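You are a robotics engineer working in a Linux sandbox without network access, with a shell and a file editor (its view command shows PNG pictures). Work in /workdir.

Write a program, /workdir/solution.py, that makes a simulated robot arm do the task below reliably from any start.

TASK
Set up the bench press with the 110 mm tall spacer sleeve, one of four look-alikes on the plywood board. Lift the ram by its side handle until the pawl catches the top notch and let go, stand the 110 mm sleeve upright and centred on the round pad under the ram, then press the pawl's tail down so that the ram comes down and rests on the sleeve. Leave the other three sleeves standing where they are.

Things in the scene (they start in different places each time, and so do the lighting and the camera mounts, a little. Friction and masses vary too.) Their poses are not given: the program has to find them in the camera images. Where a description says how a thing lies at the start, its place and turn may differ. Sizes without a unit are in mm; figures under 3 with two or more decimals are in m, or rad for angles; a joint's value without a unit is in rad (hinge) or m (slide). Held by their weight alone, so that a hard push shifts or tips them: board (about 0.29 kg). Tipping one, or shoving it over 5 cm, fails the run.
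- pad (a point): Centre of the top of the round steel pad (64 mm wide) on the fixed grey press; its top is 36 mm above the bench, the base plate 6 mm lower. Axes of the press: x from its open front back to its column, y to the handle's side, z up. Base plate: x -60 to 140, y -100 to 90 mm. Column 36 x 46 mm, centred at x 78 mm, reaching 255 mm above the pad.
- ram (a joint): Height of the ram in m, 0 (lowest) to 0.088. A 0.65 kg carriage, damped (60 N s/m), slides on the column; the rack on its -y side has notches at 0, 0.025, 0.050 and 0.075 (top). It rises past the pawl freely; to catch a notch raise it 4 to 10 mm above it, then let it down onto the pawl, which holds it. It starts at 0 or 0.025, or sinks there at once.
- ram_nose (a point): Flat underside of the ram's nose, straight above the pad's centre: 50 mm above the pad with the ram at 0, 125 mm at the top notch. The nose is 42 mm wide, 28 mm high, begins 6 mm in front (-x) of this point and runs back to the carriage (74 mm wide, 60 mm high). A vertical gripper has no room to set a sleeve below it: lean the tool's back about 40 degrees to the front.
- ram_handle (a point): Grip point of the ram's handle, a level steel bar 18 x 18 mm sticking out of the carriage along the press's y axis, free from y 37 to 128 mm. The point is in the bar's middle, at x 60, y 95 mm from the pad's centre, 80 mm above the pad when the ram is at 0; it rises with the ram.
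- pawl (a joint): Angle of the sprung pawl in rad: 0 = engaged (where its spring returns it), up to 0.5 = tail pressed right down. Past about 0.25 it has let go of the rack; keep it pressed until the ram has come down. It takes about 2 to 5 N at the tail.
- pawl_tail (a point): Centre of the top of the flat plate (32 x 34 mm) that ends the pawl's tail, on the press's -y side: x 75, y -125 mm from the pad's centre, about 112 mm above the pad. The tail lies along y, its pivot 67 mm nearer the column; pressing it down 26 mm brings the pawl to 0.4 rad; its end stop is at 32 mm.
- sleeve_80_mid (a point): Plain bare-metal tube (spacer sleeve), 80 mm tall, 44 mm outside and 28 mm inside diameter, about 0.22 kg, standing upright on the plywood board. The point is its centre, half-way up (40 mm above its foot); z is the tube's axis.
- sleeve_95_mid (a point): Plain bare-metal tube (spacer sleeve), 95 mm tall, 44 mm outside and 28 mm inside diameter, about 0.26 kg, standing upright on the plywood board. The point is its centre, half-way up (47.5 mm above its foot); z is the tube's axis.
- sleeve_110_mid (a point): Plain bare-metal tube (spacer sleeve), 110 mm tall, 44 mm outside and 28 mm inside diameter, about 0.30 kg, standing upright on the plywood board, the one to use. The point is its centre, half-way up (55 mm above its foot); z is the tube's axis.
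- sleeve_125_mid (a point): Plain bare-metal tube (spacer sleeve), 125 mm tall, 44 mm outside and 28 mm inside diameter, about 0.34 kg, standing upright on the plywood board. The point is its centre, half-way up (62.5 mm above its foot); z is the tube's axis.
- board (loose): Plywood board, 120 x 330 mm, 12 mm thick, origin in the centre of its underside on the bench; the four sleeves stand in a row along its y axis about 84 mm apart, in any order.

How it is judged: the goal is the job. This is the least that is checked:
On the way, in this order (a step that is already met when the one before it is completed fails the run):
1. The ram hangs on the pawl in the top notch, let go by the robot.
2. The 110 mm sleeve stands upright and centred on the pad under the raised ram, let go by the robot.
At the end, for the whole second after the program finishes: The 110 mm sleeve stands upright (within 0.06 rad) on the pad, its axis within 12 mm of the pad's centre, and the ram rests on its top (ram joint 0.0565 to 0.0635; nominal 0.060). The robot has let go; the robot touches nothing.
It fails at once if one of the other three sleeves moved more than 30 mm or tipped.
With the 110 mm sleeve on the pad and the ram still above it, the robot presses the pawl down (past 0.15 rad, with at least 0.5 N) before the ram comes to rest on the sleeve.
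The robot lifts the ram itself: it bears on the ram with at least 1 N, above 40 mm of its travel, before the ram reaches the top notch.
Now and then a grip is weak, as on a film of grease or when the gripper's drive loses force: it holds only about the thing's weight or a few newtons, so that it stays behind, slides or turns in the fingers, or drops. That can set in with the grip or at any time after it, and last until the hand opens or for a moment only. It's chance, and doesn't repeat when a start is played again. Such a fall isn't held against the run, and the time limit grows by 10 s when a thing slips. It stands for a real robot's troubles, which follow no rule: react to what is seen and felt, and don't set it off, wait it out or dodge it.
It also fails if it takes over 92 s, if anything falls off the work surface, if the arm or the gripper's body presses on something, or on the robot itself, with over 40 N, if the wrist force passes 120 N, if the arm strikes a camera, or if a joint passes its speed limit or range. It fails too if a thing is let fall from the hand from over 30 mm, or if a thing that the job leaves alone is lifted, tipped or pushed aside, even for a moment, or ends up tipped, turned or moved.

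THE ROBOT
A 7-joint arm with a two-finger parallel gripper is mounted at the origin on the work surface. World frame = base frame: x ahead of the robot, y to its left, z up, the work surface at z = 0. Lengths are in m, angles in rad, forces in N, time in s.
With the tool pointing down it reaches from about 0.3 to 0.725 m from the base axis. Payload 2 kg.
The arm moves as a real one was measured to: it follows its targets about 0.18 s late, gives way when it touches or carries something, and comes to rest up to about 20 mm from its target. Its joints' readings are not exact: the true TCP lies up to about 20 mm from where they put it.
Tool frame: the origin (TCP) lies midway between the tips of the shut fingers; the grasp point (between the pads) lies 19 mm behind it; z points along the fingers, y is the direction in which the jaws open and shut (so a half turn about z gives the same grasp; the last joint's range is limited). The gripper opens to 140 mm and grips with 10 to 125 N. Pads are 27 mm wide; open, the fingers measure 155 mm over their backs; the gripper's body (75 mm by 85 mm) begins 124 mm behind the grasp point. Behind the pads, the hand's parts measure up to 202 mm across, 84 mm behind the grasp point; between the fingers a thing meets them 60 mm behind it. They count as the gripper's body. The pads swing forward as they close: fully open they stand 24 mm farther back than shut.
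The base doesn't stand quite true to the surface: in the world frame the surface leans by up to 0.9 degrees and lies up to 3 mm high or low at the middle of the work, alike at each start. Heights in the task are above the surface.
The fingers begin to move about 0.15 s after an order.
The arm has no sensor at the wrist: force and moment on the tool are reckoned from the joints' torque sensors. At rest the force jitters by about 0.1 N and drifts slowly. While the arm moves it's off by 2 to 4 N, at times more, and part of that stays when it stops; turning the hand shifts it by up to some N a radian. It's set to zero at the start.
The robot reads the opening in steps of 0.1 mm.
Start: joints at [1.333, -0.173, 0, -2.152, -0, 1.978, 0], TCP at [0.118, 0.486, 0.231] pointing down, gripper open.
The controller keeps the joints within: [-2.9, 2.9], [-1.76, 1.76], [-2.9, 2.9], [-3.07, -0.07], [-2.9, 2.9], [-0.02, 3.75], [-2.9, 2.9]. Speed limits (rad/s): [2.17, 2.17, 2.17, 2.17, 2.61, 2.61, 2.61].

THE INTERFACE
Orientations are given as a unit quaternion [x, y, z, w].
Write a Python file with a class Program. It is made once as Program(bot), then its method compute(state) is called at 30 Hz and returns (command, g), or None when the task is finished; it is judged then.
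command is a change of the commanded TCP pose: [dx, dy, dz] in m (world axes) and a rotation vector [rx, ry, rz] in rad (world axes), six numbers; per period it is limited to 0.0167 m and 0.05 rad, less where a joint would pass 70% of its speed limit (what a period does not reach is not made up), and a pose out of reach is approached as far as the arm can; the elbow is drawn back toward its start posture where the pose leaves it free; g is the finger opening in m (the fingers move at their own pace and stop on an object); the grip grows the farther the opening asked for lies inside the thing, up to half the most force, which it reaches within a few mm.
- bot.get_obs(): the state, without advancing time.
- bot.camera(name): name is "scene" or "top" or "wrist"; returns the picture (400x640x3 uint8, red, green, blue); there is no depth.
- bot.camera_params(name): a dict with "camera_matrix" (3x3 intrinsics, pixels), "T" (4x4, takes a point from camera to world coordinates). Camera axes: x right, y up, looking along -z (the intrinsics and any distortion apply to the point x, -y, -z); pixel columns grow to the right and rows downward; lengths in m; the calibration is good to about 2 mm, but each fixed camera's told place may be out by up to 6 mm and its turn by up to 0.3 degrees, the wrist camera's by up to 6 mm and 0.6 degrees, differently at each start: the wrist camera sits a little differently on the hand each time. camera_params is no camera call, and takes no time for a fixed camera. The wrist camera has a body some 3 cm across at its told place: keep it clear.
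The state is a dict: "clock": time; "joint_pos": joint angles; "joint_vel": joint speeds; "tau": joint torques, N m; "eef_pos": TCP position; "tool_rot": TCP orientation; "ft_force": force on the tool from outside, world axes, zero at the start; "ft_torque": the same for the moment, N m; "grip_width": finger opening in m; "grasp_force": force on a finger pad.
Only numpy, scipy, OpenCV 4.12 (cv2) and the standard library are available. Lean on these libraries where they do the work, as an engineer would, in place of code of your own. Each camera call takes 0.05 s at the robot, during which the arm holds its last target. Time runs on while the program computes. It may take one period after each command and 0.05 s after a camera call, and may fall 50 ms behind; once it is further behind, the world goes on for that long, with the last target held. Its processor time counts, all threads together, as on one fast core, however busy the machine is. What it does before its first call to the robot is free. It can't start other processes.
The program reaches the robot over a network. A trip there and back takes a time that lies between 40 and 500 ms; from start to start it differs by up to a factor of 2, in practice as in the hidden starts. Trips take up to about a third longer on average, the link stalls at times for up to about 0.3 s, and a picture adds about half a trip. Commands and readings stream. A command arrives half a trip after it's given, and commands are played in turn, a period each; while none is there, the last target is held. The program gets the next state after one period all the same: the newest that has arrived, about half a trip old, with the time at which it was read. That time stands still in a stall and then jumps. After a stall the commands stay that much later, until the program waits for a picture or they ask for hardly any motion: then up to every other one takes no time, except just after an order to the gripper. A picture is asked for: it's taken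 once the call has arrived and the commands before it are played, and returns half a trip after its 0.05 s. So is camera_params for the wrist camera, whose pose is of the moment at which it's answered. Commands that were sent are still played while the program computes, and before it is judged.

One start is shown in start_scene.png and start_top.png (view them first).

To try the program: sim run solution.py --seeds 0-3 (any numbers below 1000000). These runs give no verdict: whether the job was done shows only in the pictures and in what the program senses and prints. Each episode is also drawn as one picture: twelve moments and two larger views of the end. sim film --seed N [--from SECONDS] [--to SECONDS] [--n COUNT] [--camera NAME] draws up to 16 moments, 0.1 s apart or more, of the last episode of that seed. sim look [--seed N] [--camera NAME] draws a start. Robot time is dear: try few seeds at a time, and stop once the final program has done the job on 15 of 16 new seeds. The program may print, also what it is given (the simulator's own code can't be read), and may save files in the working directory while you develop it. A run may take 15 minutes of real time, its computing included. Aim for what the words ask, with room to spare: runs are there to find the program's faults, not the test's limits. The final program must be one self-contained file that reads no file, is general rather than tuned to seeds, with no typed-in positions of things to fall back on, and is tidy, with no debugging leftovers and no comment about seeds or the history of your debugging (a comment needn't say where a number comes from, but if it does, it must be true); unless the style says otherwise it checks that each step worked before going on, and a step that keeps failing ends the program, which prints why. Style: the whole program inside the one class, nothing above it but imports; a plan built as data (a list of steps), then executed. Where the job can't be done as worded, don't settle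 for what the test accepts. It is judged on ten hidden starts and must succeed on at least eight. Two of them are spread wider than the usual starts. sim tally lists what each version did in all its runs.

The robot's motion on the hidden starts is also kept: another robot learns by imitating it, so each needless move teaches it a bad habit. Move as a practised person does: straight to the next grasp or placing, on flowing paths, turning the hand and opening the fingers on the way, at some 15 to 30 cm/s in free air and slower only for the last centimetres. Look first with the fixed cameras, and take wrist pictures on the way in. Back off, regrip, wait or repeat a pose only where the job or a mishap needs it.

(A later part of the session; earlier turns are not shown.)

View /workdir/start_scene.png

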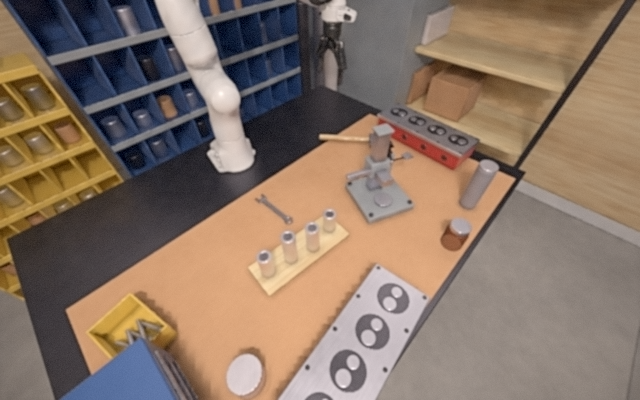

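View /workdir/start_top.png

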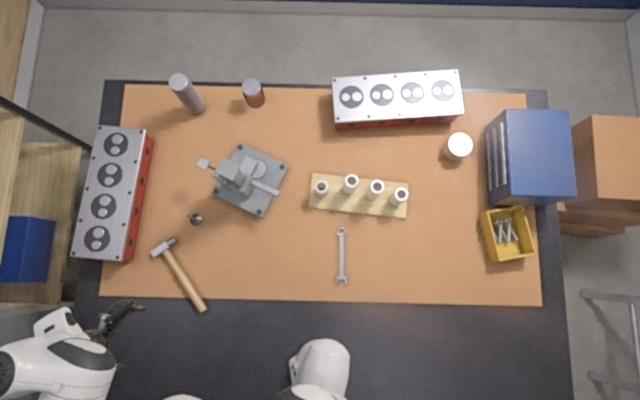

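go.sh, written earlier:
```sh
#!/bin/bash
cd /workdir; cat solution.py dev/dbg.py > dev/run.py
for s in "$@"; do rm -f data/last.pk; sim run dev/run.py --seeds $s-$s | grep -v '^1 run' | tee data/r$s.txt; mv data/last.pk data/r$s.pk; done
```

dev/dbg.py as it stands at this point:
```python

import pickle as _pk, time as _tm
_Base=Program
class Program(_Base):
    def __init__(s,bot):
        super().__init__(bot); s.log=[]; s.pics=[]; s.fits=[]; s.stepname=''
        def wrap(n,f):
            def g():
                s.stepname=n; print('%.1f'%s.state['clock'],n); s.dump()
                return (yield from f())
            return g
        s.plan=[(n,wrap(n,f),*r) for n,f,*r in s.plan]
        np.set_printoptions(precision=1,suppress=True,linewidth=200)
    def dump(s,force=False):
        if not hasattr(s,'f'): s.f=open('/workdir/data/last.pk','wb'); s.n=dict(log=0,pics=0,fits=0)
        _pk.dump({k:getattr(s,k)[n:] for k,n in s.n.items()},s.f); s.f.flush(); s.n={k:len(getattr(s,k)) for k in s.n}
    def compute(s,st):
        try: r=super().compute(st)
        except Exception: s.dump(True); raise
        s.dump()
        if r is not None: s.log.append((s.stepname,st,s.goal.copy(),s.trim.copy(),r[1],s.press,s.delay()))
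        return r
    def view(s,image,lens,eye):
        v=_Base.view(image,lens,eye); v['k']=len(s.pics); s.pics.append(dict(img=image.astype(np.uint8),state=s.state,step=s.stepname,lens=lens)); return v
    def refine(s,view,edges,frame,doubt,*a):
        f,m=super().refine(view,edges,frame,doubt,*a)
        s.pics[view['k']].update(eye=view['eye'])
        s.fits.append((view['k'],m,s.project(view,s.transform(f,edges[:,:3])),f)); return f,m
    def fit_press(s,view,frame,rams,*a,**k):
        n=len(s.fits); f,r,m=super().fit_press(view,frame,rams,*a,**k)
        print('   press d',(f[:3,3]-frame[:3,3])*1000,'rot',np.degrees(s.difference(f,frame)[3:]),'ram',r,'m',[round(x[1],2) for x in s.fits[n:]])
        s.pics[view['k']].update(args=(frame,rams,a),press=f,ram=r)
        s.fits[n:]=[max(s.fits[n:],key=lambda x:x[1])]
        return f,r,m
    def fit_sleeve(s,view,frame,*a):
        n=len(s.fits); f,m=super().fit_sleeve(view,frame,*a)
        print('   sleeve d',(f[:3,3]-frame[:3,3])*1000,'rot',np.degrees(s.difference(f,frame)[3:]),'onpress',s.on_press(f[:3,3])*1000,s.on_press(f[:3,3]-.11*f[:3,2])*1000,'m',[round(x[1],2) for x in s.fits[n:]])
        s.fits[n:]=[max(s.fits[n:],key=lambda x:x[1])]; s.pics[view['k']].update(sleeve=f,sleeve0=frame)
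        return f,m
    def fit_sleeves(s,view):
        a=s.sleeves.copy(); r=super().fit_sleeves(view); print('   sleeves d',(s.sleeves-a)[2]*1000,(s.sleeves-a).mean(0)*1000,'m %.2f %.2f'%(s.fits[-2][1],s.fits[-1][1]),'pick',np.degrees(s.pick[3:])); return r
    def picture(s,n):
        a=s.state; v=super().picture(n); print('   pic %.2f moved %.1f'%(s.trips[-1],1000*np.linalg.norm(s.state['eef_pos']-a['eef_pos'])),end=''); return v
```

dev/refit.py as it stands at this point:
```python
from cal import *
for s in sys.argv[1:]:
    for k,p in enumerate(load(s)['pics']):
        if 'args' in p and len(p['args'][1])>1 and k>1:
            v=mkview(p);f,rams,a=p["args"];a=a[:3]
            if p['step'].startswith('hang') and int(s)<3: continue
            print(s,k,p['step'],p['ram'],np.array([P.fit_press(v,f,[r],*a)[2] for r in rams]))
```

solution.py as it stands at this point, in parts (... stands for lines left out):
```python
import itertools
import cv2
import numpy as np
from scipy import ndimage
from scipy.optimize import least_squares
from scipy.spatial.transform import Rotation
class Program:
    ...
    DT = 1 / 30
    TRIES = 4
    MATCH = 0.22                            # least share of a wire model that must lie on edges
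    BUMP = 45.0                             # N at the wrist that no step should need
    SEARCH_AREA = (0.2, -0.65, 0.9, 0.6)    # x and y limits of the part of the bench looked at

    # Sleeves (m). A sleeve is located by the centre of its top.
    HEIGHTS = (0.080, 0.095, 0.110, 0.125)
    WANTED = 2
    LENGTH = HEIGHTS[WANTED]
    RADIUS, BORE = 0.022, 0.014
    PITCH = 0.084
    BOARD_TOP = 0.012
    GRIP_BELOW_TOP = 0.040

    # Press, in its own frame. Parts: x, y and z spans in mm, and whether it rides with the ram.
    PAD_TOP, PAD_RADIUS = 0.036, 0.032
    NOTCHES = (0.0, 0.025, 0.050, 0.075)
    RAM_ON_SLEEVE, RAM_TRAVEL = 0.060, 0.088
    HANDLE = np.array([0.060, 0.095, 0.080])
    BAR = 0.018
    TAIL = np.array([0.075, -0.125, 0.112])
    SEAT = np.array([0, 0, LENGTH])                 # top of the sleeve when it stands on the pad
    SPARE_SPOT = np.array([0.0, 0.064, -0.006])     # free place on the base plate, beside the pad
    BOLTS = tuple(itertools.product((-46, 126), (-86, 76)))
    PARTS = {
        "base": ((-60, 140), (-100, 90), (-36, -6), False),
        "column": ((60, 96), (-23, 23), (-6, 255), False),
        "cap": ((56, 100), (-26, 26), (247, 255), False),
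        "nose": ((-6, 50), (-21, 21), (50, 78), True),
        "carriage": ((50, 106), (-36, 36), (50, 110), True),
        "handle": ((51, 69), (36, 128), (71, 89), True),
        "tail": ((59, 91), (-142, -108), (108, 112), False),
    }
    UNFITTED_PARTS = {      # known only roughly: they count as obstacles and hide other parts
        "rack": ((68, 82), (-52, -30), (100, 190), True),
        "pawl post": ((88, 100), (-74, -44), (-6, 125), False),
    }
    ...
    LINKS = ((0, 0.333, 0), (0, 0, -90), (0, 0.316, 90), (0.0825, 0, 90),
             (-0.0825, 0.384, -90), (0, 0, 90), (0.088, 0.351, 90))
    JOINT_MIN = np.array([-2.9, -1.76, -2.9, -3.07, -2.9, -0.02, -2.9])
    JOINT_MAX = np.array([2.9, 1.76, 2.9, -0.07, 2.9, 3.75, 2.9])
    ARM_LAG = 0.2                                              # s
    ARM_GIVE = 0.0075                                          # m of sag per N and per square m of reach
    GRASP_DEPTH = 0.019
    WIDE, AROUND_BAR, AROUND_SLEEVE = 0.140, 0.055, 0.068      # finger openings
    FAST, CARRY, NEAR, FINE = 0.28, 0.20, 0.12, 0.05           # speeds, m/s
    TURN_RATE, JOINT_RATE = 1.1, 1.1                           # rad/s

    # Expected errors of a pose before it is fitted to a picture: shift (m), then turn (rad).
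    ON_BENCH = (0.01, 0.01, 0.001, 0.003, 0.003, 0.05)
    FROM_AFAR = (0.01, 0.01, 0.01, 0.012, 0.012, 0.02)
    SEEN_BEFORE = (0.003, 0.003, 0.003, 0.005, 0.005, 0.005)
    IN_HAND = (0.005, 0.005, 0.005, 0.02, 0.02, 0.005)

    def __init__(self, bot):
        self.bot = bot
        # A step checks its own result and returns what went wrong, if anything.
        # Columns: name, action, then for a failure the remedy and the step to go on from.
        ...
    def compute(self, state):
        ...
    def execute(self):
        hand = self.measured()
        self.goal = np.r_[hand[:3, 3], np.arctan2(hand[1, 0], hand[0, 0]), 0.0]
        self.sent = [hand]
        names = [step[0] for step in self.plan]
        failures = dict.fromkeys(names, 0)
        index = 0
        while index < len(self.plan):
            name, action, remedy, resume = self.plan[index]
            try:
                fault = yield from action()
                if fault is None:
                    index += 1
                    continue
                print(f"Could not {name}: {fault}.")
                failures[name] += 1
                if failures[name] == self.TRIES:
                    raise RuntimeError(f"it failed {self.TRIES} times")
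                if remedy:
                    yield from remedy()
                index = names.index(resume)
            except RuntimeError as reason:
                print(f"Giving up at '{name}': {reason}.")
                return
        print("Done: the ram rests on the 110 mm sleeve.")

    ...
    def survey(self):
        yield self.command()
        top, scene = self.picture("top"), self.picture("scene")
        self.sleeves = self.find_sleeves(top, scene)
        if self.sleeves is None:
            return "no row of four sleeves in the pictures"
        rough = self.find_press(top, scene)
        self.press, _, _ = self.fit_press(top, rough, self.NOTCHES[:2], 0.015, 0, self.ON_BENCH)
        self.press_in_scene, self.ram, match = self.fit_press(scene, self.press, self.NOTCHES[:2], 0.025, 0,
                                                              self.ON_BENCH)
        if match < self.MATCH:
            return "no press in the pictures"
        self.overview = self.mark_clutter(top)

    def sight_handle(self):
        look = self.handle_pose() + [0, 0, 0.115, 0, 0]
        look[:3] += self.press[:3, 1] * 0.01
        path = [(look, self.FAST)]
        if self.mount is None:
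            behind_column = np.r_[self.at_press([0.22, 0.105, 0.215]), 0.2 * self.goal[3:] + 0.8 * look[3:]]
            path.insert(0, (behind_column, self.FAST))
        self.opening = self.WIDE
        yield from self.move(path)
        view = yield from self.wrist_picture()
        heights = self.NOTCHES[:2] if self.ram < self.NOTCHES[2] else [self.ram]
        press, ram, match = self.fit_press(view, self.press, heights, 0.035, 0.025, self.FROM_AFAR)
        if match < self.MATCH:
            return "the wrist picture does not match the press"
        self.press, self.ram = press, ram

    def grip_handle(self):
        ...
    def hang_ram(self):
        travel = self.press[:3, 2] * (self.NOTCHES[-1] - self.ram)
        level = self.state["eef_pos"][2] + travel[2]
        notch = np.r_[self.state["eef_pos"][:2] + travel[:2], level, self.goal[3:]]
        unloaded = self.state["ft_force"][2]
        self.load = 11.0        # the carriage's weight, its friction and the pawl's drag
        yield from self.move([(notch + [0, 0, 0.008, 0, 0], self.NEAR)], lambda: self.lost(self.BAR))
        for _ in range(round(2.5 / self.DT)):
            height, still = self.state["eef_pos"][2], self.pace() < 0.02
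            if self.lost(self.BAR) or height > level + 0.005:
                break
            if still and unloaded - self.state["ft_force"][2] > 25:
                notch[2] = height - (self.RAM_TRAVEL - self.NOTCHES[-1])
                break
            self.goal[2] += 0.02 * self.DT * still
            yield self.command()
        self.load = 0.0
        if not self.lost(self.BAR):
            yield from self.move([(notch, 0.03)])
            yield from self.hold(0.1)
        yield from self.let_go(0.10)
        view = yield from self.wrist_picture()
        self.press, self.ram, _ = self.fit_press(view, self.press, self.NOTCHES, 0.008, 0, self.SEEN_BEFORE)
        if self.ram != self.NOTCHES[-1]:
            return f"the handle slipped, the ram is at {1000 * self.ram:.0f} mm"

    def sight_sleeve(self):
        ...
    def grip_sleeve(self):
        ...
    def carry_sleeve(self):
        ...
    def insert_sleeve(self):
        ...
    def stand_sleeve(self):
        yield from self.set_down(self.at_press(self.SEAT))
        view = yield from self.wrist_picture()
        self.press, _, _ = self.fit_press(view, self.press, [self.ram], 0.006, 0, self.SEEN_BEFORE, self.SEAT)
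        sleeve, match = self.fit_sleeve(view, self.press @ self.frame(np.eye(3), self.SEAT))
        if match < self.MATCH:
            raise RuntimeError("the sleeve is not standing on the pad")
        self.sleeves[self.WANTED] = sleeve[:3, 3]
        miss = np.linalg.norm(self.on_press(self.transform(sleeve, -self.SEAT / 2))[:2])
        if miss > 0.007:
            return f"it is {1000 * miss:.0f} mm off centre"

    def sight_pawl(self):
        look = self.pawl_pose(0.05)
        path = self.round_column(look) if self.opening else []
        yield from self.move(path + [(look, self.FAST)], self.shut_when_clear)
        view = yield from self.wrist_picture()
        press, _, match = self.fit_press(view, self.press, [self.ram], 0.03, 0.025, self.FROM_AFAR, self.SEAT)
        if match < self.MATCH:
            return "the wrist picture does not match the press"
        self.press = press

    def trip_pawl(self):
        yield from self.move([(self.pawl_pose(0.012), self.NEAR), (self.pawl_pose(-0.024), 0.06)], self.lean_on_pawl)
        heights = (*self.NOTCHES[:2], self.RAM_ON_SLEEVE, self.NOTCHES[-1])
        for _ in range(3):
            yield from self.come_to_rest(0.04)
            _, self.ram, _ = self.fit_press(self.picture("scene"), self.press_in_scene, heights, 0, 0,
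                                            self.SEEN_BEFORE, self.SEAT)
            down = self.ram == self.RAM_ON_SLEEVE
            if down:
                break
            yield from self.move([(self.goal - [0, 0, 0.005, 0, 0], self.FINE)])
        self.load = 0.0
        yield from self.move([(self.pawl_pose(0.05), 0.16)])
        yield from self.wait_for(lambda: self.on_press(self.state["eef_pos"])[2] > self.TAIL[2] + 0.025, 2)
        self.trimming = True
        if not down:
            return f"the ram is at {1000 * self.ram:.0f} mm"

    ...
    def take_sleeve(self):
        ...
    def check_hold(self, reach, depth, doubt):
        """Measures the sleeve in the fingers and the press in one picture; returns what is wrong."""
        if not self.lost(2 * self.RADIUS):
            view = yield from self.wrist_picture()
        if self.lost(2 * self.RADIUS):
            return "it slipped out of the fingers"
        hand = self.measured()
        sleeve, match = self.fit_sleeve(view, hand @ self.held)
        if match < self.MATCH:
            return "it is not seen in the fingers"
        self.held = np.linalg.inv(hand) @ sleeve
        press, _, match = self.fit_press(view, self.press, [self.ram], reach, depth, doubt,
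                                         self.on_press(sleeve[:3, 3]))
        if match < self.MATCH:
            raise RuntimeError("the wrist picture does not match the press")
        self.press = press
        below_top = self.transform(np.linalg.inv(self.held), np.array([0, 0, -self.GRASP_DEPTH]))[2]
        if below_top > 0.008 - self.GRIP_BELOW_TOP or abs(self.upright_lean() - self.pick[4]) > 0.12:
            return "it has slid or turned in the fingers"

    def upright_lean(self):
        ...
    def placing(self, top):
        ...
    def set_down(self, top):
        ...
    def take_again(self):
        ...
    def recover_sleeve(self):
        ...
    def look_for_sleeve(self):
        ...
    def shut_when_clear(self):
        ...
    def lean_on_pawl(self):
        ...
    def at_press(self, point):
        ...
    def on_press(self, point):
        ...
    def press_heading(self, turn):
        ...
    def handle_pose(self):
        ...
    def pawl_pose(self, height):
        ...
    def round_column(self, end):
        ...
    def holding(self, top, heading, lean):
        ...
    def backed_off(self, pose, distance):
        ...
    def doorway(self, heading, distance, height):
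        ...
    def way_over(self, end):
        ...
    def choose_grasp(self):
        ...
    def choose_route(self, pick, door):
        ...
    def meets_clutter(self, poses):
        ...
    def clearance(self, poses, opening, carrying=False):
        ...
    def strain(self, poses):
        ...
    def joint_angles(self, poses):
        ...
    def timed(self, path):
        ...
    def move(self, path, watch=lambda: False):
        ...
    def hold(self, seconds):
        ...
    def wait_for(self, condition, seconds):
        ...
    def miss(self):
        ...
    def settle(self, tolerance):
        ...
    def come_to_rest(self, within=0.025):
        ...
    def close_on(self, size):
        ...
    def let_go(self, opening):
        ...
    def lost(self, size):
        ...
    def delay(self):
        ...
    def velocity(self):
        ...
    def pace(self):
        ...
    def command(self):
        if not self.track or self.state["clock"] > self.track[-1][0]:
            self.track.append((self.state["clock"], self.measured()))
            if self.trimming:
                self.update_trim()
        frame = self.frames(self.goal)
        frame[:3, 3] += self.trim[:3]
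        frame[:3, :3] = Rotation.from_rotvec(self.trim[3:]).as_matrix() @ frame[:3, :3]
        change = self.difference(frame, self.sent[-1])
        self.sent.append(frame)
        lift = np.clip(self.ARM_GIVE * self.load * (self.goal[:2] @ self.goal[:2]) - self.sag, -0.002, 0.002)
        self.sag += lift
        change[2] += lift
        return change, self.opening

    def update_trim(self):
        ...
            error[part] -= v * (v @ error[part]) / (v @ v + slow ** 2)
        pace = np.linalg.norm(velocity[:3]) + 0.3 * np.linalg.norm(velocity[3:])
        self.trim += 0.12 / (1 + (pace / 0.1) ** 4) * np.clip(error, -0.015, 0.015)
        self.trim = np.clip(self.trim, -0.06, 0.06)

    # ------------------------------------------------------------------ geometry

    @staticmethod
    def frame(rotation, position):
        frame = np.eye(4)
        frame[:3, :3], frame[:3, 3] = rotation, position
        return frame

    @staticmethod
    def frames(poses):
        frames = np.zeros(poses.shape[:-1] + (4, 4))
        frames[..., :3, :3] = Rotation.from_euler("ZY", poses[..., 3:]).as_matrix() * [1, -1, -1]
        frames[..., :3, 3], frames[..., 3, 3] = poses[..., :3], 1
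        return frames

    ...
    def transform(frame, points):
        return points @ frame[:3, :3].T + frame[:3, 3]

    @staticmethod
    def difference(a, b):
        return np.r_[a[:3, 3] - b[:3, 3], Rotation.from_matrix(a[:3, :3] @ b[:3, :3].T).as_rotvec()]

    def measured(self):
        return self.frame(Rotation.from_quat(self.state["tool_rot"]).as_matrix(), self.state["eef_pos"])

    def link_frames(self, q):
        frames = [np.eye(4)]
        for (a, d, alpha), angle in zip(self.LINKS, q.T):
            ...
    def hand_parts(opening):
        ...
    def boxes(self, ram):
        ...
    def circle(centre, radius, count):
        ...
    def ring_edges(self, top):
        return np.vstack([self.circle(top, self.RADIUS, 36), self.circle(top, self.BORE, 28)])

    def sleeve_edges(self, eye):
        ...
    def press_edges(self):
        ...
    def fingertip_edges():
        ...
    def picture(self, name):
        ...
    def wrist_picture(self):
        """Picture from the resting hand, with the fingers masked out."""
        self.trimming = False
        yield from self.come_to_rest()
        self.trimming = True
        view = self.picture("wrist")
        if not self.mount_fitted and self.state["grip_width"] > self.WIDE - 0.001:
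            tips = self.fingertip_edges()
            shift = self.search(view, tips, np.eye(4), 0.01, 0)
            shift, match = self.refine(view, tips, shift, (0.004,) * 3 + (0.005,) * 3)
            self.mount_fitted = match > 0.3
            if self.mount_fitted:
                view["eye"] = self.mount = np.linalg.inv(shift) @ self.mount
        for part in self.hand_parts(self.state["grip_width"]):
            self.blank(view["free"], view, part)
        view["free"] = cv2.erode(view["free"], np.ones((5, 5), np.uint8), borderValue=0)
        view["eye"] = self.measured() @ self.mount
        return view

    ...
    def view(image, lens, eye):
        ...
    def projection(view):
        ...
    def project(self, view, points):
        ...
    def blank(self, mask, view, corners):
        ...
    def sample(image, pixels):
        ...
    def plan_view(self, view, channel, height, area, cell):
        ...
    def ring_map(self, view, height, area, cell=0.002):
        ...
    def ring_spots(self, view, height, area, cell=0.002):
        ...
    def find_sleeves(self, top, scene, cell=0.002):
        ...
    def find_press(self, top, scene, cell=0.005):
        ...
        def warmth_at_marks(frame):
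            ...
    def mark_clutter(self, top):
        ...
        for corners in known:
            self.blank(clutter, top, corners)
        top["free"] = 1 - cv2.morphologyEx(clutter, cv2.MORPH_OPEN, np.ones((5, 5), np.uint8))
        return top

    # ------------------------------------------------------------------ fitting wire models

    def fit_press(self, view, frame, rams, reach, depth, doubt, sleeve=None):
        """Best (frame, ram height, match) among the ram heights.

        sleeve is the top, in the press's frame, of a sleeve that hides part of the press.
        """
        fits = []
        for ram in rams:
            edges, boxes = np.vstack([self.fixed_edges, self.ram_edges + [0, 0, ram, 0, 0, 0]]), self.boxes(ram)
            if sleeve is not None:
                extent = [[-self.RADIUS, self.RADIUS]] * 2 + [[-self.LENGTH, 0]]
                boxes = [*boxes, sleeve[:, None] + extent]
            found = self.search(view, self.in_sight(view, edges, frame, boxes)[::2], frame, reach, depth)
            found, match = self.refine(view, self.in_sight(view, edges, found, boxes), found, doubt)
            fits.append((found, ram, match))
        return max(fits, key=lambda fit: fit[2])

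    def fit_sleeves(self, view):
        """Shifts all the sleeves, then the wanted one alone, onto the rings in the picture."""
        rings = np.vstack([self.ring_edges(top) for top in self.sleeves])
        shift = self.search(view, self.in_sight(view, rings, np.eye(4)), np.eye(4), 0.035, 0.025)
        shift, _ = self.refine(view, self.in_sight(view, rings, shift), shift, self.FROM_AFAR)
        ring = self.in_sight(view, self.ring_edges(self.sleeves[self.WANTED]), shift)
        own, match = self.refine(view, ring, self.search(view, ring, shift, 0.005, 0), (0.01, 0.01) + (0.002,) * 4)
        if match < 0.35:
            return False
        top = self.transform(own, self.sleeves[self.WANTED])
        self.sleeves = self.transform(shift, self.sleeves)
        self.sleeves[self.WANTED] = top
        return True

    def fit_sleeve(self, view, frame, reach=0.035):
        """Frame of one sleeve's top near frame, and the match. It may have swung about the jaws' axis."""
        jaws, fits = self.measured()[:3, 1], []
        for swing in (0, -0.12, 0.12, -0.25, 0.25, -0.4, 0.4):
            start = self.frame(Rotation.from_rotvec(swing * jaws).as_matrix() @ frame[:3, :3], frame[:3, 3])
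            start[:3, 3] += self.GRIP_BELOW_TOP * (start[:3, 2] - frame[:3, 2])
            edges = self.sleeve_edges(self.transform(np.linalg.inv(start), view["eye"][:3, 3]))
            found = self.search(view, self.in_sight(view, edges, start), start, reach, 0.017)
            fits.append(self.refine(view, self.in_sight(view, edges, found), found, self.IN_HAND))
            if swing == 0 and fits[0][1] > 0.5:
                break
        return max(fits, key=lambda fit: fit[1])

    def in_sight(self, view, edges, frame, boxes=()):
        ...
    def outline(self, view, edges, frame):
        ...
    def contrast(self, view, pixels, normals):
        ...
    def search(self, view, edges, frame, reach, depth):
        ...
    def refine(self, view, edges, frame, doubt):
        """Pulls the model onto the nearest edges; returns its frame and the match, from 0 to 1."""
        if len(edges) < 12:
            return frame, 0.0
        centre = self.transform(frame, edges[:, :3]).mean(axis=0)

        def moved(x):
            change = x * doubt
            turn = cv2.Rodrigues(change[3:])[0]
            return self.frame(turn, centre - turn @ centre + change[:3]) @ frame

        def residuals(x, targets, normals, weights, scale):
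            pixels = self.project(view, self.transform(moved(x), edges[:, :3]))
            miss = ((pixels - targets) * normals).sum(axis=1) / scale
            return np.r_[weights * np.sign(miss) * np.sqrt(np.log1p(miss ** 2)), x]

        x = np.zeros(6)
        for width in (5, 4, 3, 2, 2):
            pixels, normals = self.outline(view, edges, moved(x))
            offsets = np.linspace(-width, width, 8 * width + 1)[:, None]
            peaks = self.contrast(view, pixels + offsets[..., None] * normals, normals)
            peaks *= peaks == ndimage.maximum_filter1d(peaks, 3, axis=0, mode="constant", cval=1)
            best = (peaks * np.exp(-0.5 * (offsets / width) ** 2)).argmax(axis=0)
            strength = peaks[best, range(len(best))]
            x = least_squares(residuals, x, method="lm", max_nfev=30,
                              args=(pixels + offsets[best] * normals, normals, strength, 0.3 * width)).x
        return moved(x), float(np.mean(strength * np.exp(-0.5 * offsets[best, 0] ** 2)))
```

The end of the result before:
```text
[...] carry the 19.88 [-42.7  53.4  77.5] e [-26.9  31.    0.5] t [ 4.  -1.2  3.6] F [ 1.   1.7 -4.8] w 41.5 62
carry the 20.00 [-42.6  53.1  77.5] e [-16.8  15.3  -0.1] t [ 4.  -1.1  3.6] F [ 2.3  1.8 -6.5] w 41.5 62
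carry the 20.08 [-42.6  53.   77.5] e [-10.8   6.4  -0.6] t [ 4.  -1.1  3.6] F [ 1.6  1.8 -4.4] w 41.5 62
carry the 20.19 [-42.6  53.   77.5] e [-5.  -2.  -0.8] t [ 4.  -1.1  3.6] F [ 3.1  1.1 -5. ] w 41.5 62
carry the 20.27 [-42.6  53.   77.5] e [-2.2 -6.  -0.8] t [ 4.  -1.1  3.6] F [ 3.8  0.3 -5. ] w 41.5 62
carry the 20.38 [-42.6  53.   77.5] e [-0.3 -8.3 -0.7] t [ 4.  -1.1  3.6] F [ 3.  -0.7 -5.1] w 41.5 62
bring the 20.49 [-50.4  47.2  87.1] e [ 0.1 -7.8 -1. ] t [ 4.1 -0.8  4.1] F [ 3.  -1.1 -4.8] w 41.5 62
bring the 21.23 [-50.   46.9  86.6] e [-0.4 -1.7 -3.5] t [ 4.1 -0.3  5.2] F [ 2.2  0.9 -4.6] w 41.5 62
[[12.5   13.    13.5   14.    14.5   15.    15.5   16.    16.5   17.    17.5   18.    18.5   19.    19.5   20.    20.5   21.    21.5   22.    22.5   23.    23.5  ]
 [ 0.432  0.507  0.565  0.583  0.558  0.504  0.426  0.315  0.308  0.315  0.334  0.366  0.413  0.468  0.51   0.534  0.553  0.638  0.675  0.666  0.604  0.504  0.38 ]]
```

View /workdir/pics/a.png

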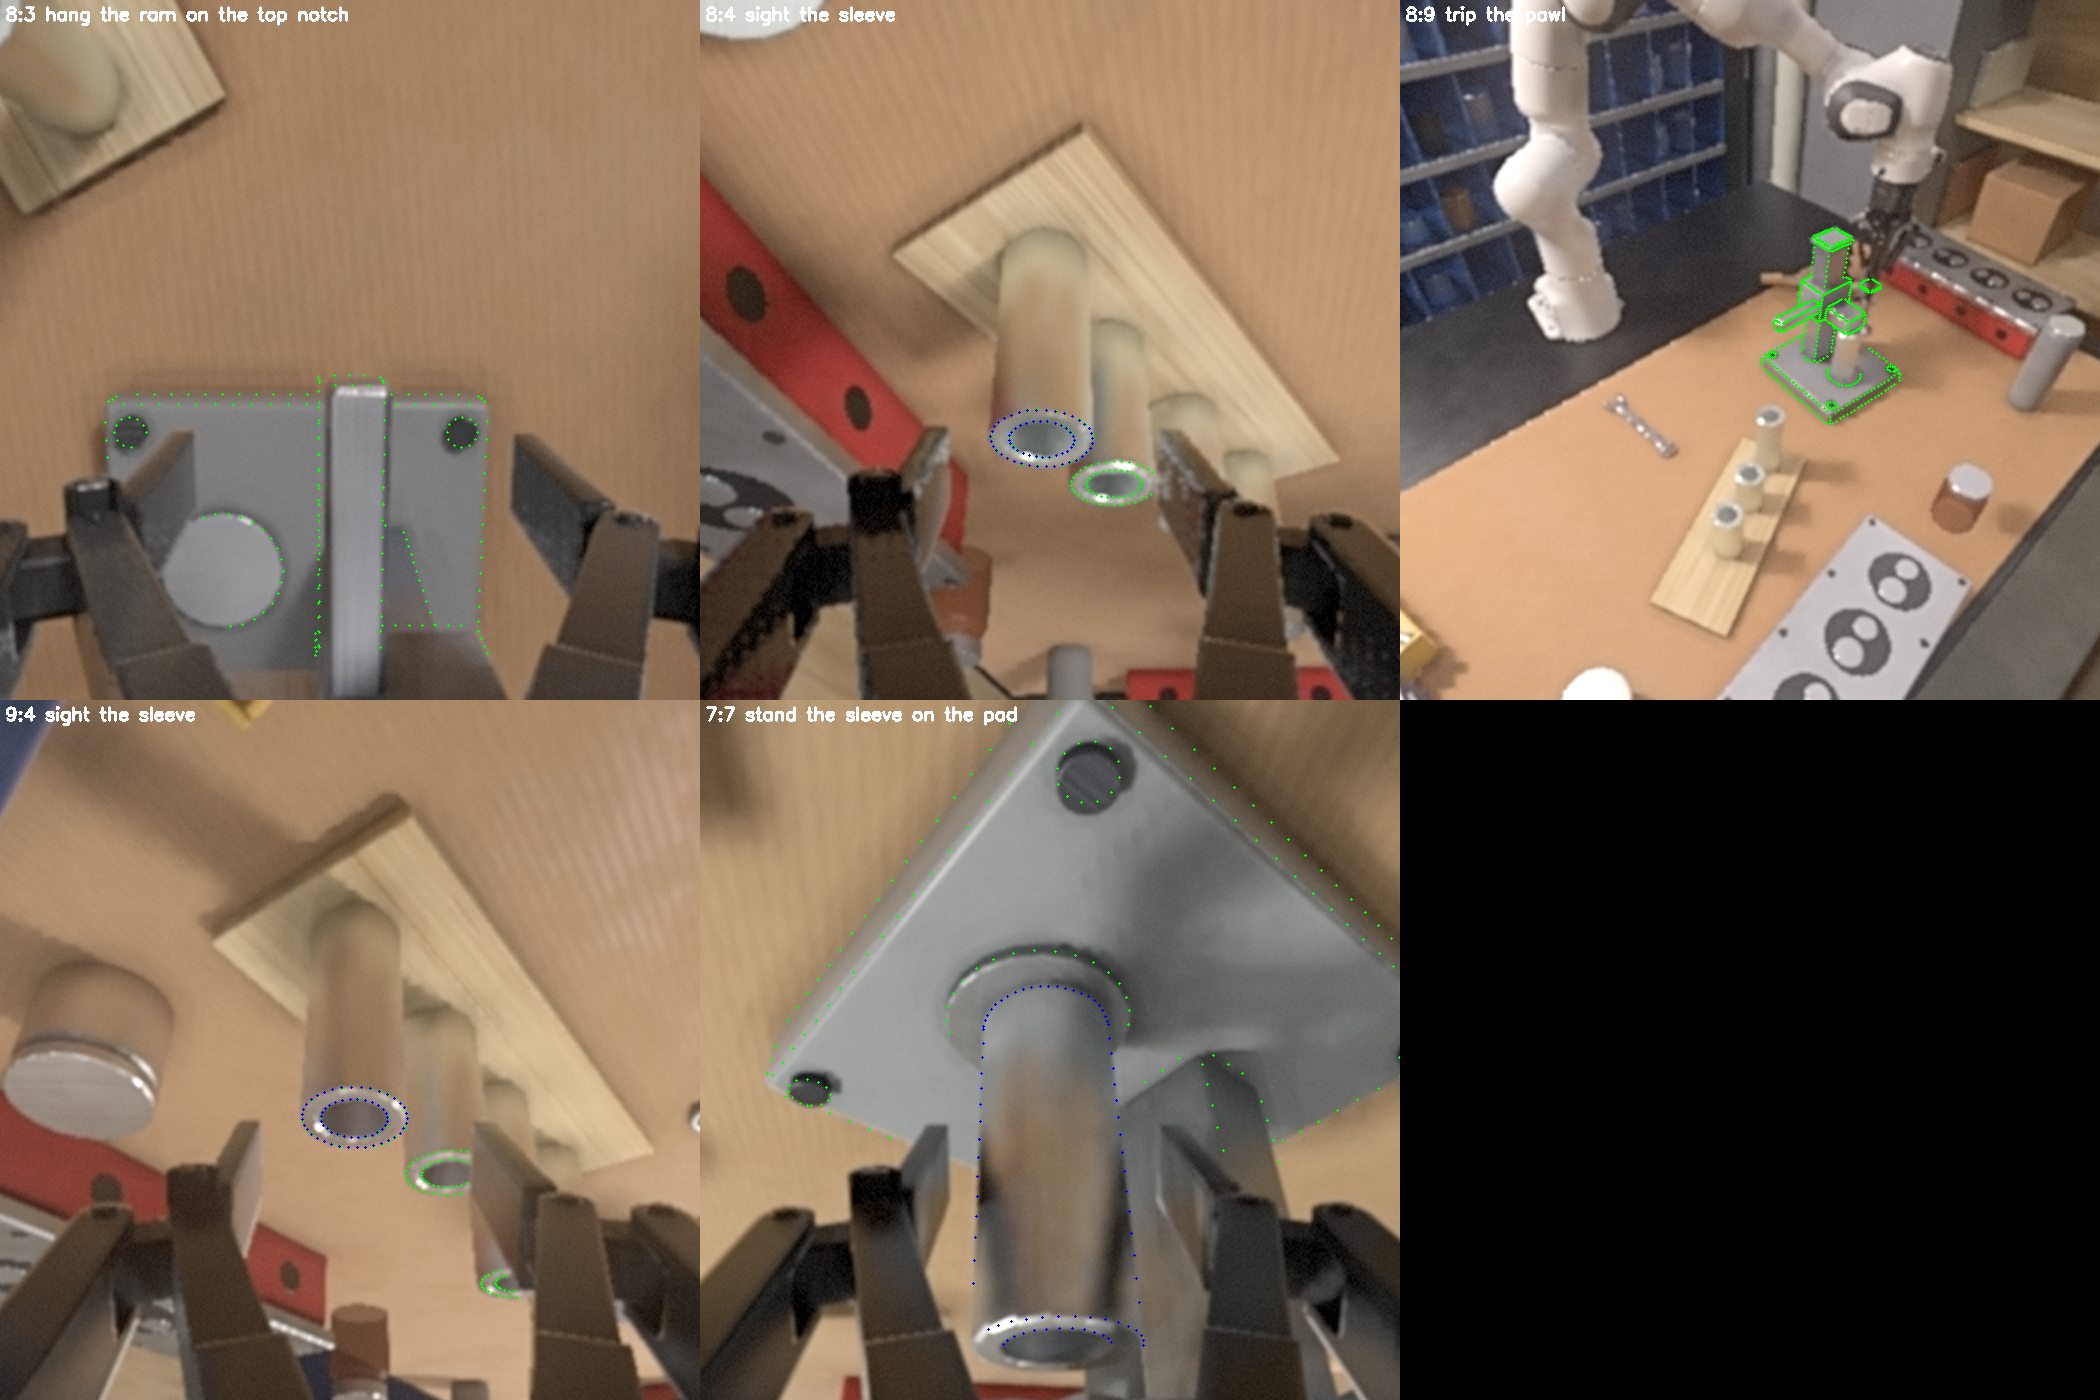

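```bash
cd /workdir; python3 - <<'E'
s=open('solution.py').read()
def rep(a,b):
    global s
    assert s.count(a)==1,a
    s=s.replace(a,b)
def sect(a,b,new):
    global s
    i=s.index(a);j=s.index(b,i);s=s[:i]+new+s[j:]
rep("    RADIUS, BORE = 0.022, 0.014\n","    RADIUS, RIM, BORE = 0.022, 0.0215, 0.014    # the rim is the top's radius inside its bevel\n")
rep("self.circle(top, self.RADIUS, 36)","self.circle(top, self.RIM, 36)")
sect("    def fit_press(","    def fit_sleeves(",'''    def fit_press(self, view, frame, ram, reach, depth, doubt, sleeve=None):
        """Frame of the press near frame, and the match.

        sleeve is the top, in the press's frame, of a sleeve that hides part of the press.
        """
        edges, boxes = np.vstack([self.fixed_edges, self.ram_edges + [0, 0, ram, 0, 0, 0]]), self.boxes(ram)
        if sleeve is not None:
            extent = [[-self.RADIUS, self.RADIUS]] * 2 + [[-self.LENGTH, 0]]
            boxes = [*boxes, sleeve[:, None] + extent]
        found = self.search(view, self.in_sight(view, edges, frame, boxes)[::2], frame, reach, depth)
        return self.refine(view, self.in_sight(view, edges, found, boxes), found, doubt)

    def fit_ram(self, view, frame, heights, *options):
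        """Fits the press for each height of the ram; returns (match, height, frame), the best first."""
        fits = [self.fit_press(view, frame, ram, *options) for ram in heights]
        return sorted(((match, ram, found) for ram, (found, match) in zip(heights, fits)), reverse=True)

''')
sect("        self.press, _, _ = self.fit_press(top","        if match < self.MATCH",'''        _, _, self.press = self.fit_ram(top, rough, self.NOTCHES[:2], 0.015, 0, self.ON_BENCH)[0]
        match, self.ram, self.press_in_scene = self.fit_ram(scene, self.press, self.NOTCHES[:2], 0.025, 0,
                                                            self.ON_BENCH)[0]
''')
rep("press, ram, match = self.fit_press(view, self.press, heights, 0.035, 0.025, self.FROM_AFAR)","match, ram, press = self.fit_ram(view, self.press, heights, 0.035, 0.025, self.FROM_AFAR)[0]")
rep("""        self.press, self.ram, _ = self.fit_press(view, self.press, self.NOTCHES, 0.008, 0, self.SEEN_BEFORE)
""","""        fits = self.fit_ram(view, self.press, self.NOTCHES, 0.008, 0, self.SEEN_BEFORE)
        if fits[0][0] - fits[1][0] < 0.04:
            second = {ram: match for match, ram, _ in self.ram_in_scene(self.NOTCHES)}
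            fits.sort(key=lambda fit: -fit[0] - second[fit[1]])
        _, self.ram, self.press = fits[0]
""")
rep("self.press, _, _ = self.fit_press(view, self.press, [self.ram],","self.press, _ = self.fit_press(view, self.press, self.ram,")
s=s.replace("press, _, match = self.fit_press(view, self.press, [self.ram],","press, match = self.fit_press(view, self.press, self.ram,")
rep("""doubt,
                                         self.on_press(sleeve[:3, 3]))""","doubt, self.on_press(sleeve[:3, 3]))")
sect("            _, self.ram, _ = self.fit_press(self.picture","            down =","            _, self.ram, _ = self.ram_in_scene(heights, self.SEAT)[0]\n")
rep("    def fit_sleeves(",'''    def ram_in_scene(self, heights, sleeve=None):
        view = self.picture("scene")
        self.mask_hand(view, self.measured(), 9)
        return self.fit_ram(view, self.press_in_scene, heights, 0, 0, (0.002,) * 6, sleeve)

    def fit_sleeves(''')
sect("        for part in self.hand_parts(self.state","    @staticmethod\n    def view(",'''        self.mask_hand(view, np.eye(4), 5)
        # The picture is taken about two thirds of the way between these two readings.
        back = self.difference(before, self.measured()) / 3
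        view["hand"] = self.nudged(self.measured(), back)
        view["eye"] = view["hand"] @ self.mount
        return view

    def mask_hand(self, view, hand, border):
        for part in self.hand_parts(self.state["grip_width"]):
            self.blank(view["free"], view, self.transform(hand, part))
        view["free"] = cv2.erode(view["free"], np.ones((border, border), np.uint8), borderValue=0)

''')
rep("""        view = self.picture("wrist")
""","""        before = self.measured()
        view = self.picture("wrist")
""")
rep("""        frame = self.frames(self.goal)
        frame[:3, 3] += self.trim[:3]
        frame[:3, :3] = Rotation.from_rotvec(self.trim[3:]).as_matrix() @ frame[:3, :3]
""","""        frame = self.nudged(self.frames(self.goal), self.trim)
""")
rep("    def measured(self):","""    def nudged(self, frame, change):
        return self.frame(Rotation.from_rotvec(change[3:]).as_matrix() @ frame[:3, :3], frame[:3, 3] + change[:3])

    def measured(self):""")
rep("""        hand = self.measured()
        sleeve, match = self.fit_sleeve(view, hand @ self.held)""","""        sleeve, match = self.fit_sleeve(view, view["hand"] @ self.held)""")
rep("np.linalg.inv(hand) @ sleeve",'np.linalg.inv(view["hand"]) @ sleeve')
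rep("SEEN_BEFORE = (0.003, 0.003, 0.003, 0.005, 0.005, 0.005)","SEEN_BEFORE = (0.003, 0.003, 0.003, 0.009, 0.009, 0.009)")
rep("for width in (5, 4, 3, 2, 2):","for width in (5, 5, 4, 3, 2, 2):")
open('solution.py','w').write(s)
s=open('dev/dbg.py').read()
sect("    def fit_press","    def fit_sleeve(",'''    def fit_press(s,view,frame,ram,*a):
        f,m=super().fit_press(view,frame,ram,*a)
        if not getattr(s,'multi',0): print('   press d',(f[:3,3]-frame[:3,3])*1000,'rot',np.degrees(s.difference(f,frame)[3:]),'m %.2f'%m); s.pics[view['k']].update(args=(frame,[ram],a),press=f,ram=ram)
        return f,m
    def fit_ram(s,view,frame,rams,*a):
        n=len(s.fits); s.multi=1; o=super().fit_ram(view,frame,rams,*a); s.multi=0; m,r,f=o[0]
        print('   press d',(f[:3,3]-frame[:3,3])*1000,'rot',np.degrees(s.difference(f,frame)[3:]),'ram',r,'m',[round(x[1],2) for x in s.fits[n:]])
        s.pics[view['k']].update(args=(frame,rams,a),press=f,ram=r)
        s.fits[n:]=[max(s.fits[n:],key=lambda x:x[1])]
        return o
''')
rep("        s.dump()\n        if r is not None","""        if r is not None and s.FAULT:
            name,t0,n,g=s.FAULT
            if s.stepname.startswith(name):
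                s.fk=getattr(s,'fk',0)+1
                if t0*30<s.fk<=t0*30+n: r=(r[0],g)
        s.dump()
        if r is not None""")
rep("class Program(_Base):\n","class Program(_Base):\n    FAULT=None\n")
open('dev/dbg.py','w').write(s)
E
sed -i 's#cat solution.py dev/dbg.py > dev/run.py#cat solution.py dev/dbg.py | sed "s/FAULT=None/FAULT=${F:-None}/" > dev/run.py#' dev/go.sh
sed -i 's/P.fit_press(v,f,\[r\],\*a)\[2\]/P.fit_press(v,f,r,a[0],a[1],P.SEEN_BEFORE if a[0]<.02 else a[2])[1]/' dev/refit.py; python3 dev/refit.py 6 7 8 9 | grep -v trip
F="('hang',0.3,12,0.02)" dev/go.sh 10;  F="('carry',1.6,12,0.047)" dev/go.sh 11
```

```text
6 2 sight the handle 0.0 [0.423 0.328]
6 3 hang the ram on the top notch 0.075 [0.27  0.321 0.346 0.433]
7 2 sight the handle 0.025 [0.419 0.557]
7 3 hang the ram on the top notch 0.075 [0.333 0.381 0.445 0.517]
8 2 sight the handle 0.025 [0.377 0.433]
8 3 hang the ram on the top notch 0.075 [0.288 0.364 0.395 0.432]
9 2 sight the handle 0.025 [0.413 0.474]
9 3 hang the ram on the top notch 0.075 [0.265 0.357 0.382 0.475]
seed 10: ran (46.61 s, 2.9 s of it while the program computed)
  peaks (forces smoothed over 0.04 s; joint_speed as a share of its limit): {'wrist_N': 16.55, 'joint_speed': 0.44}
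  printed:
    0.0 survey the bench
       pic 0.12 moved 0.0   pic 0.14 moved 0.0   press d [-0.4 -2.2 -0.6] rot [ 0.3 -0.2 -0.3] ram 0.0 m [0.49, 0.45]
       press d [6.5 1.1 1.8] rot [0.1 0.1 0. ] ram 0.0 m [0.53, 0.45]
    0.5 sight the handle
       pic 0.22 moved 1.4   press d [ 18.5 -10.9   0.7] rot [ 0.2 -1.3 -1.2] ram 0.0 m [0.48, 0.38]
    4.7 grip the handle
    6.8 hang the ram on the top notch
       pic 0.22 moved 0.1   press d [-0.7  0.9  0.1] rot [-0.3  0.   0. ] ram 0.0 m [0.42, 0.39, 0.38, 0.38]
       pic 0.14 moved 0.0   press d [ 1.  -1.4  1.7] rot [-0. -0. -0.] ram 0.0 m [0.56, 0.48, 0.44, 0.43]
    Could not hang the ram on the top notch: the handle slipped, the ram is at 0 mm.
    10.3 grip the handle
    12.0 hang the ram on the top notch
       pic 0.18 moved 0.2   press d [ 0.2 -0.9  0.6] rot [-0.4 -0.  -0.5] ram 0.075 m [0.3, 0.35, 0.41, 0.44]
       pic 0.14 moved 0.0   press d [ 0.5 -1.9  1.4] rot [ 0.1 -0.1  0. ] ram 0.075 m [0.46, 0.44, 0.47, 0.56]
    15.6 sight the sleeve
       pic 0.16 moved 1.0   sleeves d [  0.5 -13.4  -9.9] [  0.5 -16.7  -7.3] m 0.60 0.75 pick [ 92.9 -35. ]
    19.0 grip the sleeve
    21.4 carry the sleeve to the press
       pic 0.16 moved 1.8   sleeve d [ -2.5   2.1 -11.7] rot [-0.   1.5  0. ] onpress [-33.7  62.9 123.2] [-31.8  63.2  13.2] m [0.66]
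       press d [-9.  -0.3 -6.6] rot [-1.8  0.2  0.2] m 0.53
    Could not carry the sleeve to the press: it has slid or turned in the fingers.
    28.0 sight the sleeve
       pic 0.22 moved 1.0   sleeves d [-1.3 -0.6 -4.2] [-1.1 -0.4 -5.7] m 0.64 0.64 pick [116.2 -35. ]
    29.9 grip the sleeve
    32.1 carry the sleeve to the press
       pic 0.14 moved 0.1   sleeve d [-0.9 -0.5  4.7] rot [1.  0.8 0. ] onpress [-46.3  66.1 137.3] [-47.5  62.9  27.3] m [0.63]
       press d [0.2 0.3 0.4] rot [0.  0.1 0.1] m 0.53
    34.1 bring the sleeve under the ram
       pic 0.17 moved 1.9   sleeve d [ 0.8 -1.   0.4] rot [ 0.3 -0.1  0. ] onpress [  0.9   5.  117.3] [0.9 1.7 7.3] m [0.47, 0.37, 0.32, 0.35, 0.35, 0.39, 0.29]
       press d [ 0.3 -1.5  3.1] rot [-0.  -0.3  0. ] m 0.44
    36.6 stand the sleeve on the pad
       pic 0.18 moved 0.1   press d [0.1 0.2 0.4] rot [ 0.2  0.  -0. ] m 0.44
       sleeve d [-1.6 -0.6 -0.3] rot [ 1.   0.5 -0. ] onpress [  1.6   0.7 109.8] [ 2.7 -1.1 -0.2] m [0.48, 0.36, 0.29, 0.4, 0.38, 0.38, 0.34]
    38.6 sight the pawl
       pic 0.16 moved 0.8   press d [7.3 2.2 6.2] rot [ 0.4 -0.4  0.8] m 0.36
    42.3 trip the pawl
       pic 0.16 moved 0.3   press d [ 0.3 -0.7 -0.6] rot [-0.1 -0.1 -0.1] ram 0.06 m [0.41, 0.42, 0.53, 0.41]
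    Done: the ram rests on the 110 mm sleeve.
seed 10 drawn, picture: /workdir/pics/film_39_10.png
seed 11: ran (92.45 s, 5.74 s of it while the program computed)
  peaks (forces smoothed over 0.04 s; joint_speed as a share of its limit): {'wrist_N': 16.21, 'joint_speed': 0.52}
  printed:
    0.0 survey the bench
       pic 0.14 moved 0.0   pic 0.19 moved 0.0   press d [-0.1  1.3 -0.8] rot [-0.   0.1  2.4] ram 0.0 m [0.52, 0.49]
       press d [ 0.7 -4.1 -5. ] rot [ 0.  -0.   0.6] ram 0.0 m [0.48, 0.42]
    0.6 sight the handle
       pic 0.32 moved 1.1   press d [21.9 -4.7 -1.1] rot [ 0.7 -0.4 -0.9] ram 0.0 m [0.41, 0.33]
    4.7 grip the handle
    6.7 hang the ram on the top notch
       pic 0.24 moved 0.1   press d [-0.9  0.5  3.9] rot [ 0.2 -0.9 -0.3] ram 0.075 m [0.31, 0.32, 0.39, 0.44]
    11.3 sight the sleeve
       pic 0.24 moved 2.3   sleeves d [  5.8 -11.1  -9.3] [  4.5 -12.7  -8.3] m 0.52 0.60 pick [ 80.5 -40. ]
    15.0 grip the sleeve
    18.2 carry the sleeve to the press
    Could not carry the sleeve to the press: it slipped out of the fingers.
       pic 0.22 moved 0.0   sleeve d [-5.9  5.5 -8.9] rot [ 0.2  1.  -0. ] onpress [-158.7  196.3   64. ] [-154.8  198.4  -45.9] m [0.51]
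       sleeve d [ 5.2 -7.5  1.7] rot [-10.4  -9.7  -0.4] onpress [-27.5 -59.   72.1] [-48.3 -42.  -34.6] m [0.24, 0.28, 0.25, 0.31, 0.29, 0.3, 0.29]
       sleeve d [-18.2  15.   -8.9] rot [-10.2  -9.2  -0.4] onpress [-96.3  26.8  61.9] [-116.    43.5  -45. ] m [0.17, 0.19, 0.19, 0.22, 0.19, 0.18, 0.17]
       sleeve d [ 17.2 -15.6  12.4] rot [16.7 14.2  0.7] onpress [-82.6  38.7  83.7] [-47.3  16.7 -18.1] m [0.19, 0.15, 0.24, 0.17, 0.25, 0.18, 0.27]
       sleeve d [ -9.9   9.6 -17.6] rot [-0.8 -0.9 -0. ] onpress [-161.1  197.6   67.4] [-161.3  200.7  -42.6] m [0.52]
       sleeve d [-14.1  25.5 -12.2] rot [-16.9 -15.5  -0.6] onpress [-18.9 -64.   70.3] [-52.7 -38.  -31.1] m [0.29, 0.26, 0.3, 0.3, 0.24, 0.31, 0.29]
       sleeve d [ 17.9 -14.9  12.1] rot [17.  15.3  0.6] onpress [ 67.9 210.4 101.4] [105.2 188.4   0.2] m [0.07, 0.06, 0.07, 0.06, 0.07, 0.06, 0.08]
       sleeve d [-8.8 -9.9  7.1] rot [-10.1  -9.6  -0.4] onpress [-123.9   63.8   90.2] [-144.2   80.2  -16.7] m [0.17, 0.18, 0.16, 0.2, 0.17, 0.14, 0.17]
       sleeve d [  4.9 -15.6   6. ] rot [10.7  9.5  0.4] onpress [-76.6   4.7 109.8] [-52.2  -8.6   3.3] m [0.27, 0.26, 0.3, 0.26, 0.32, 0.24, 0.29]
       sleeve d [  5.1 -25.5   7.2] rot [10.6  9.6  0.4] onpress [-37.9 -62.1 110.4] [-13.5 -75.3   3.9] m [0.29, 0.21, 0.34, 0.2, 0.37, 0.28, 0.0]
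       sleeve d [17.5 -9.7  4.6] rot [17.  15.3  0.6] onpress [ 92.1 212.9 115.3] [129.4 190.9  14.2] m [0.06, 0.06, 0.07, 0.08, 0.08, 0.07, 0.09]
       sleeve d [-15.2  15.5 -27.1] rot [-4.7 -4.3 -0.2] onpress [-169.3  201.7   78.8] [-177.5  210.5  -30.5] m [0.26, 0.37, 0.26, 0.25, 0.19, 0.23, 0.17]
    25.8 sight the sleeve
       pic 0.21 moved 5.1   sleeves d [-11.1  13.3  -9.3] [-6.2 14.  -5. ] m 0.39 0.37 pick [ 96.9 -40. ]
    31.3 grip the sleeve
    Could not grip the sleeve: the fingers did not close on it.
    36.6 sight the sleeve
       pic 0.18 moved 0.0   sleeves d [20.8 -1.3 14.5] [16.7 -3.4 17.4] m 0.30 0.37 pick [105.6 -40. ]
    39.4 grip the sleeve
    Could not grip the sleeve: the fingers did not close on it.
    44.1 sight the sleeve
       pic 0.27 moved 1.2   sleeves d [ 2.6 44.1 -9.9] [ 2.8 43.4 -9.4] m 0.62 0.62 pick [ 98. -40.]
    47.0 grip the sleeve
    Could not grip the sleeve: the fingers did not close on it.
    52.4 sight the sleeve
       pic 0.19 moved 0.0   sleeves d [10.1 41.3  0.3] [10.4 40.6  0.5] m 0.58 0.63 pick [102. -40.]
    55.1 grip the sleeve
    59.2 carry the sleeve to the press
       pic 0.20 moved 5.3   sleeve d [-15.5   6.3   5.2] rot [-0.4  0.1 -0. ] onpress [-59.7  31.9 142.5] [-62.4  34.   32.6] m [0.51]
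       press d [-10.2  -6.2 -11.5] rot [-0.9  0.1  0.6] m 0.44
    62.0 bring the sleeve under the ram
       pic 0.30 moved 0.6   sleeve d [15.1 -9.7  7.2] rot [ 3.7  5.2 -0.1] onpress [-41.5  14.5 123.3] [-29.    5.8  14.4] m [0.33, 0.32, 0.42, 0.31, 0.27, 0.33, 0.27]
       press d [-0.9 -0.3  2.5] rot [-0.4 -0.6 -0.3] m 0.53
    65.1 stand the sleeve on the pad
       pic 0.21 moved 1.0   press d [5.6 0.8 3.7] rot [-1.2  0.5  0. ] m 0.43
       sleeve d [13.7  1.3 -1.6] rot [ 3.6  5.6 -0.2] onpress [-13.   -4.5 108.1] [-0.9 -8.8 -1.1] m [0.49, 0.42, 0.51, 0.35, 0.42, 0.31, 0.32]
    Could not stand the sleeve on the pad: it is 10 mm off centre.
    73.0 stand the sleeve on the pad
       pic 0.20 moved 0.0   press d [-3.  -0.1 -0.9] rot [0.1 0.1 0.3] m 0.52
       sleeve d [17.3 -0.1  1.7] rot [ 1.3  0.9 -0. ] onpress [-16.9  -3.8 111.3] [-14.6  -5.8   1.4] m [0.47, 0.32, 0.38, 0.19, 0.35, 0.37, 0.29]
    Could not stand the sleeve on the pad: it is 16 mm off centre.
    80.0 stand the sleeve on the pad
       pic 0.21 moved 0.4   press d [ 0.1 -0.1  0. ] rot [ 0.2  0.2 -0.1] m 0.47
       sleeve d [19.3 -0.9  1.4] rot [0.6 0.5 0. ] onpress [-19.   -3.5 111. ] [-17.8  -4.4   1. ] m [0.48, 0.33, 0.31, 0.28, 0.32, 0.33, 0.28]
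    Could not stand the sleeve on the pad: it is 19 mm off centre.
    86.8 stand the sleeve on the pad
       pic 0.21 moved 0.2   press d [-0.1  0.1  0.2] rot [ 0.  -0.1  0.1] m 0.51
       sleeve d [19.5 -1.8  1.4] rot [0.5 0.6 0. ] onpress [-19.4  -2.6 110.9] [-18.   -3.2   1. ] m [0.47, 0.33, 0.31, 0.26, 0.25, 0.35, 0.24]
    Could not stand the sleeve on the pad: it is 19 mm off centre.
    Giving up at 'stand the sleeve on the pad': it failed 4 times.
seed 11 drawn, picture: /workdir/pics/film_40_11.png
```

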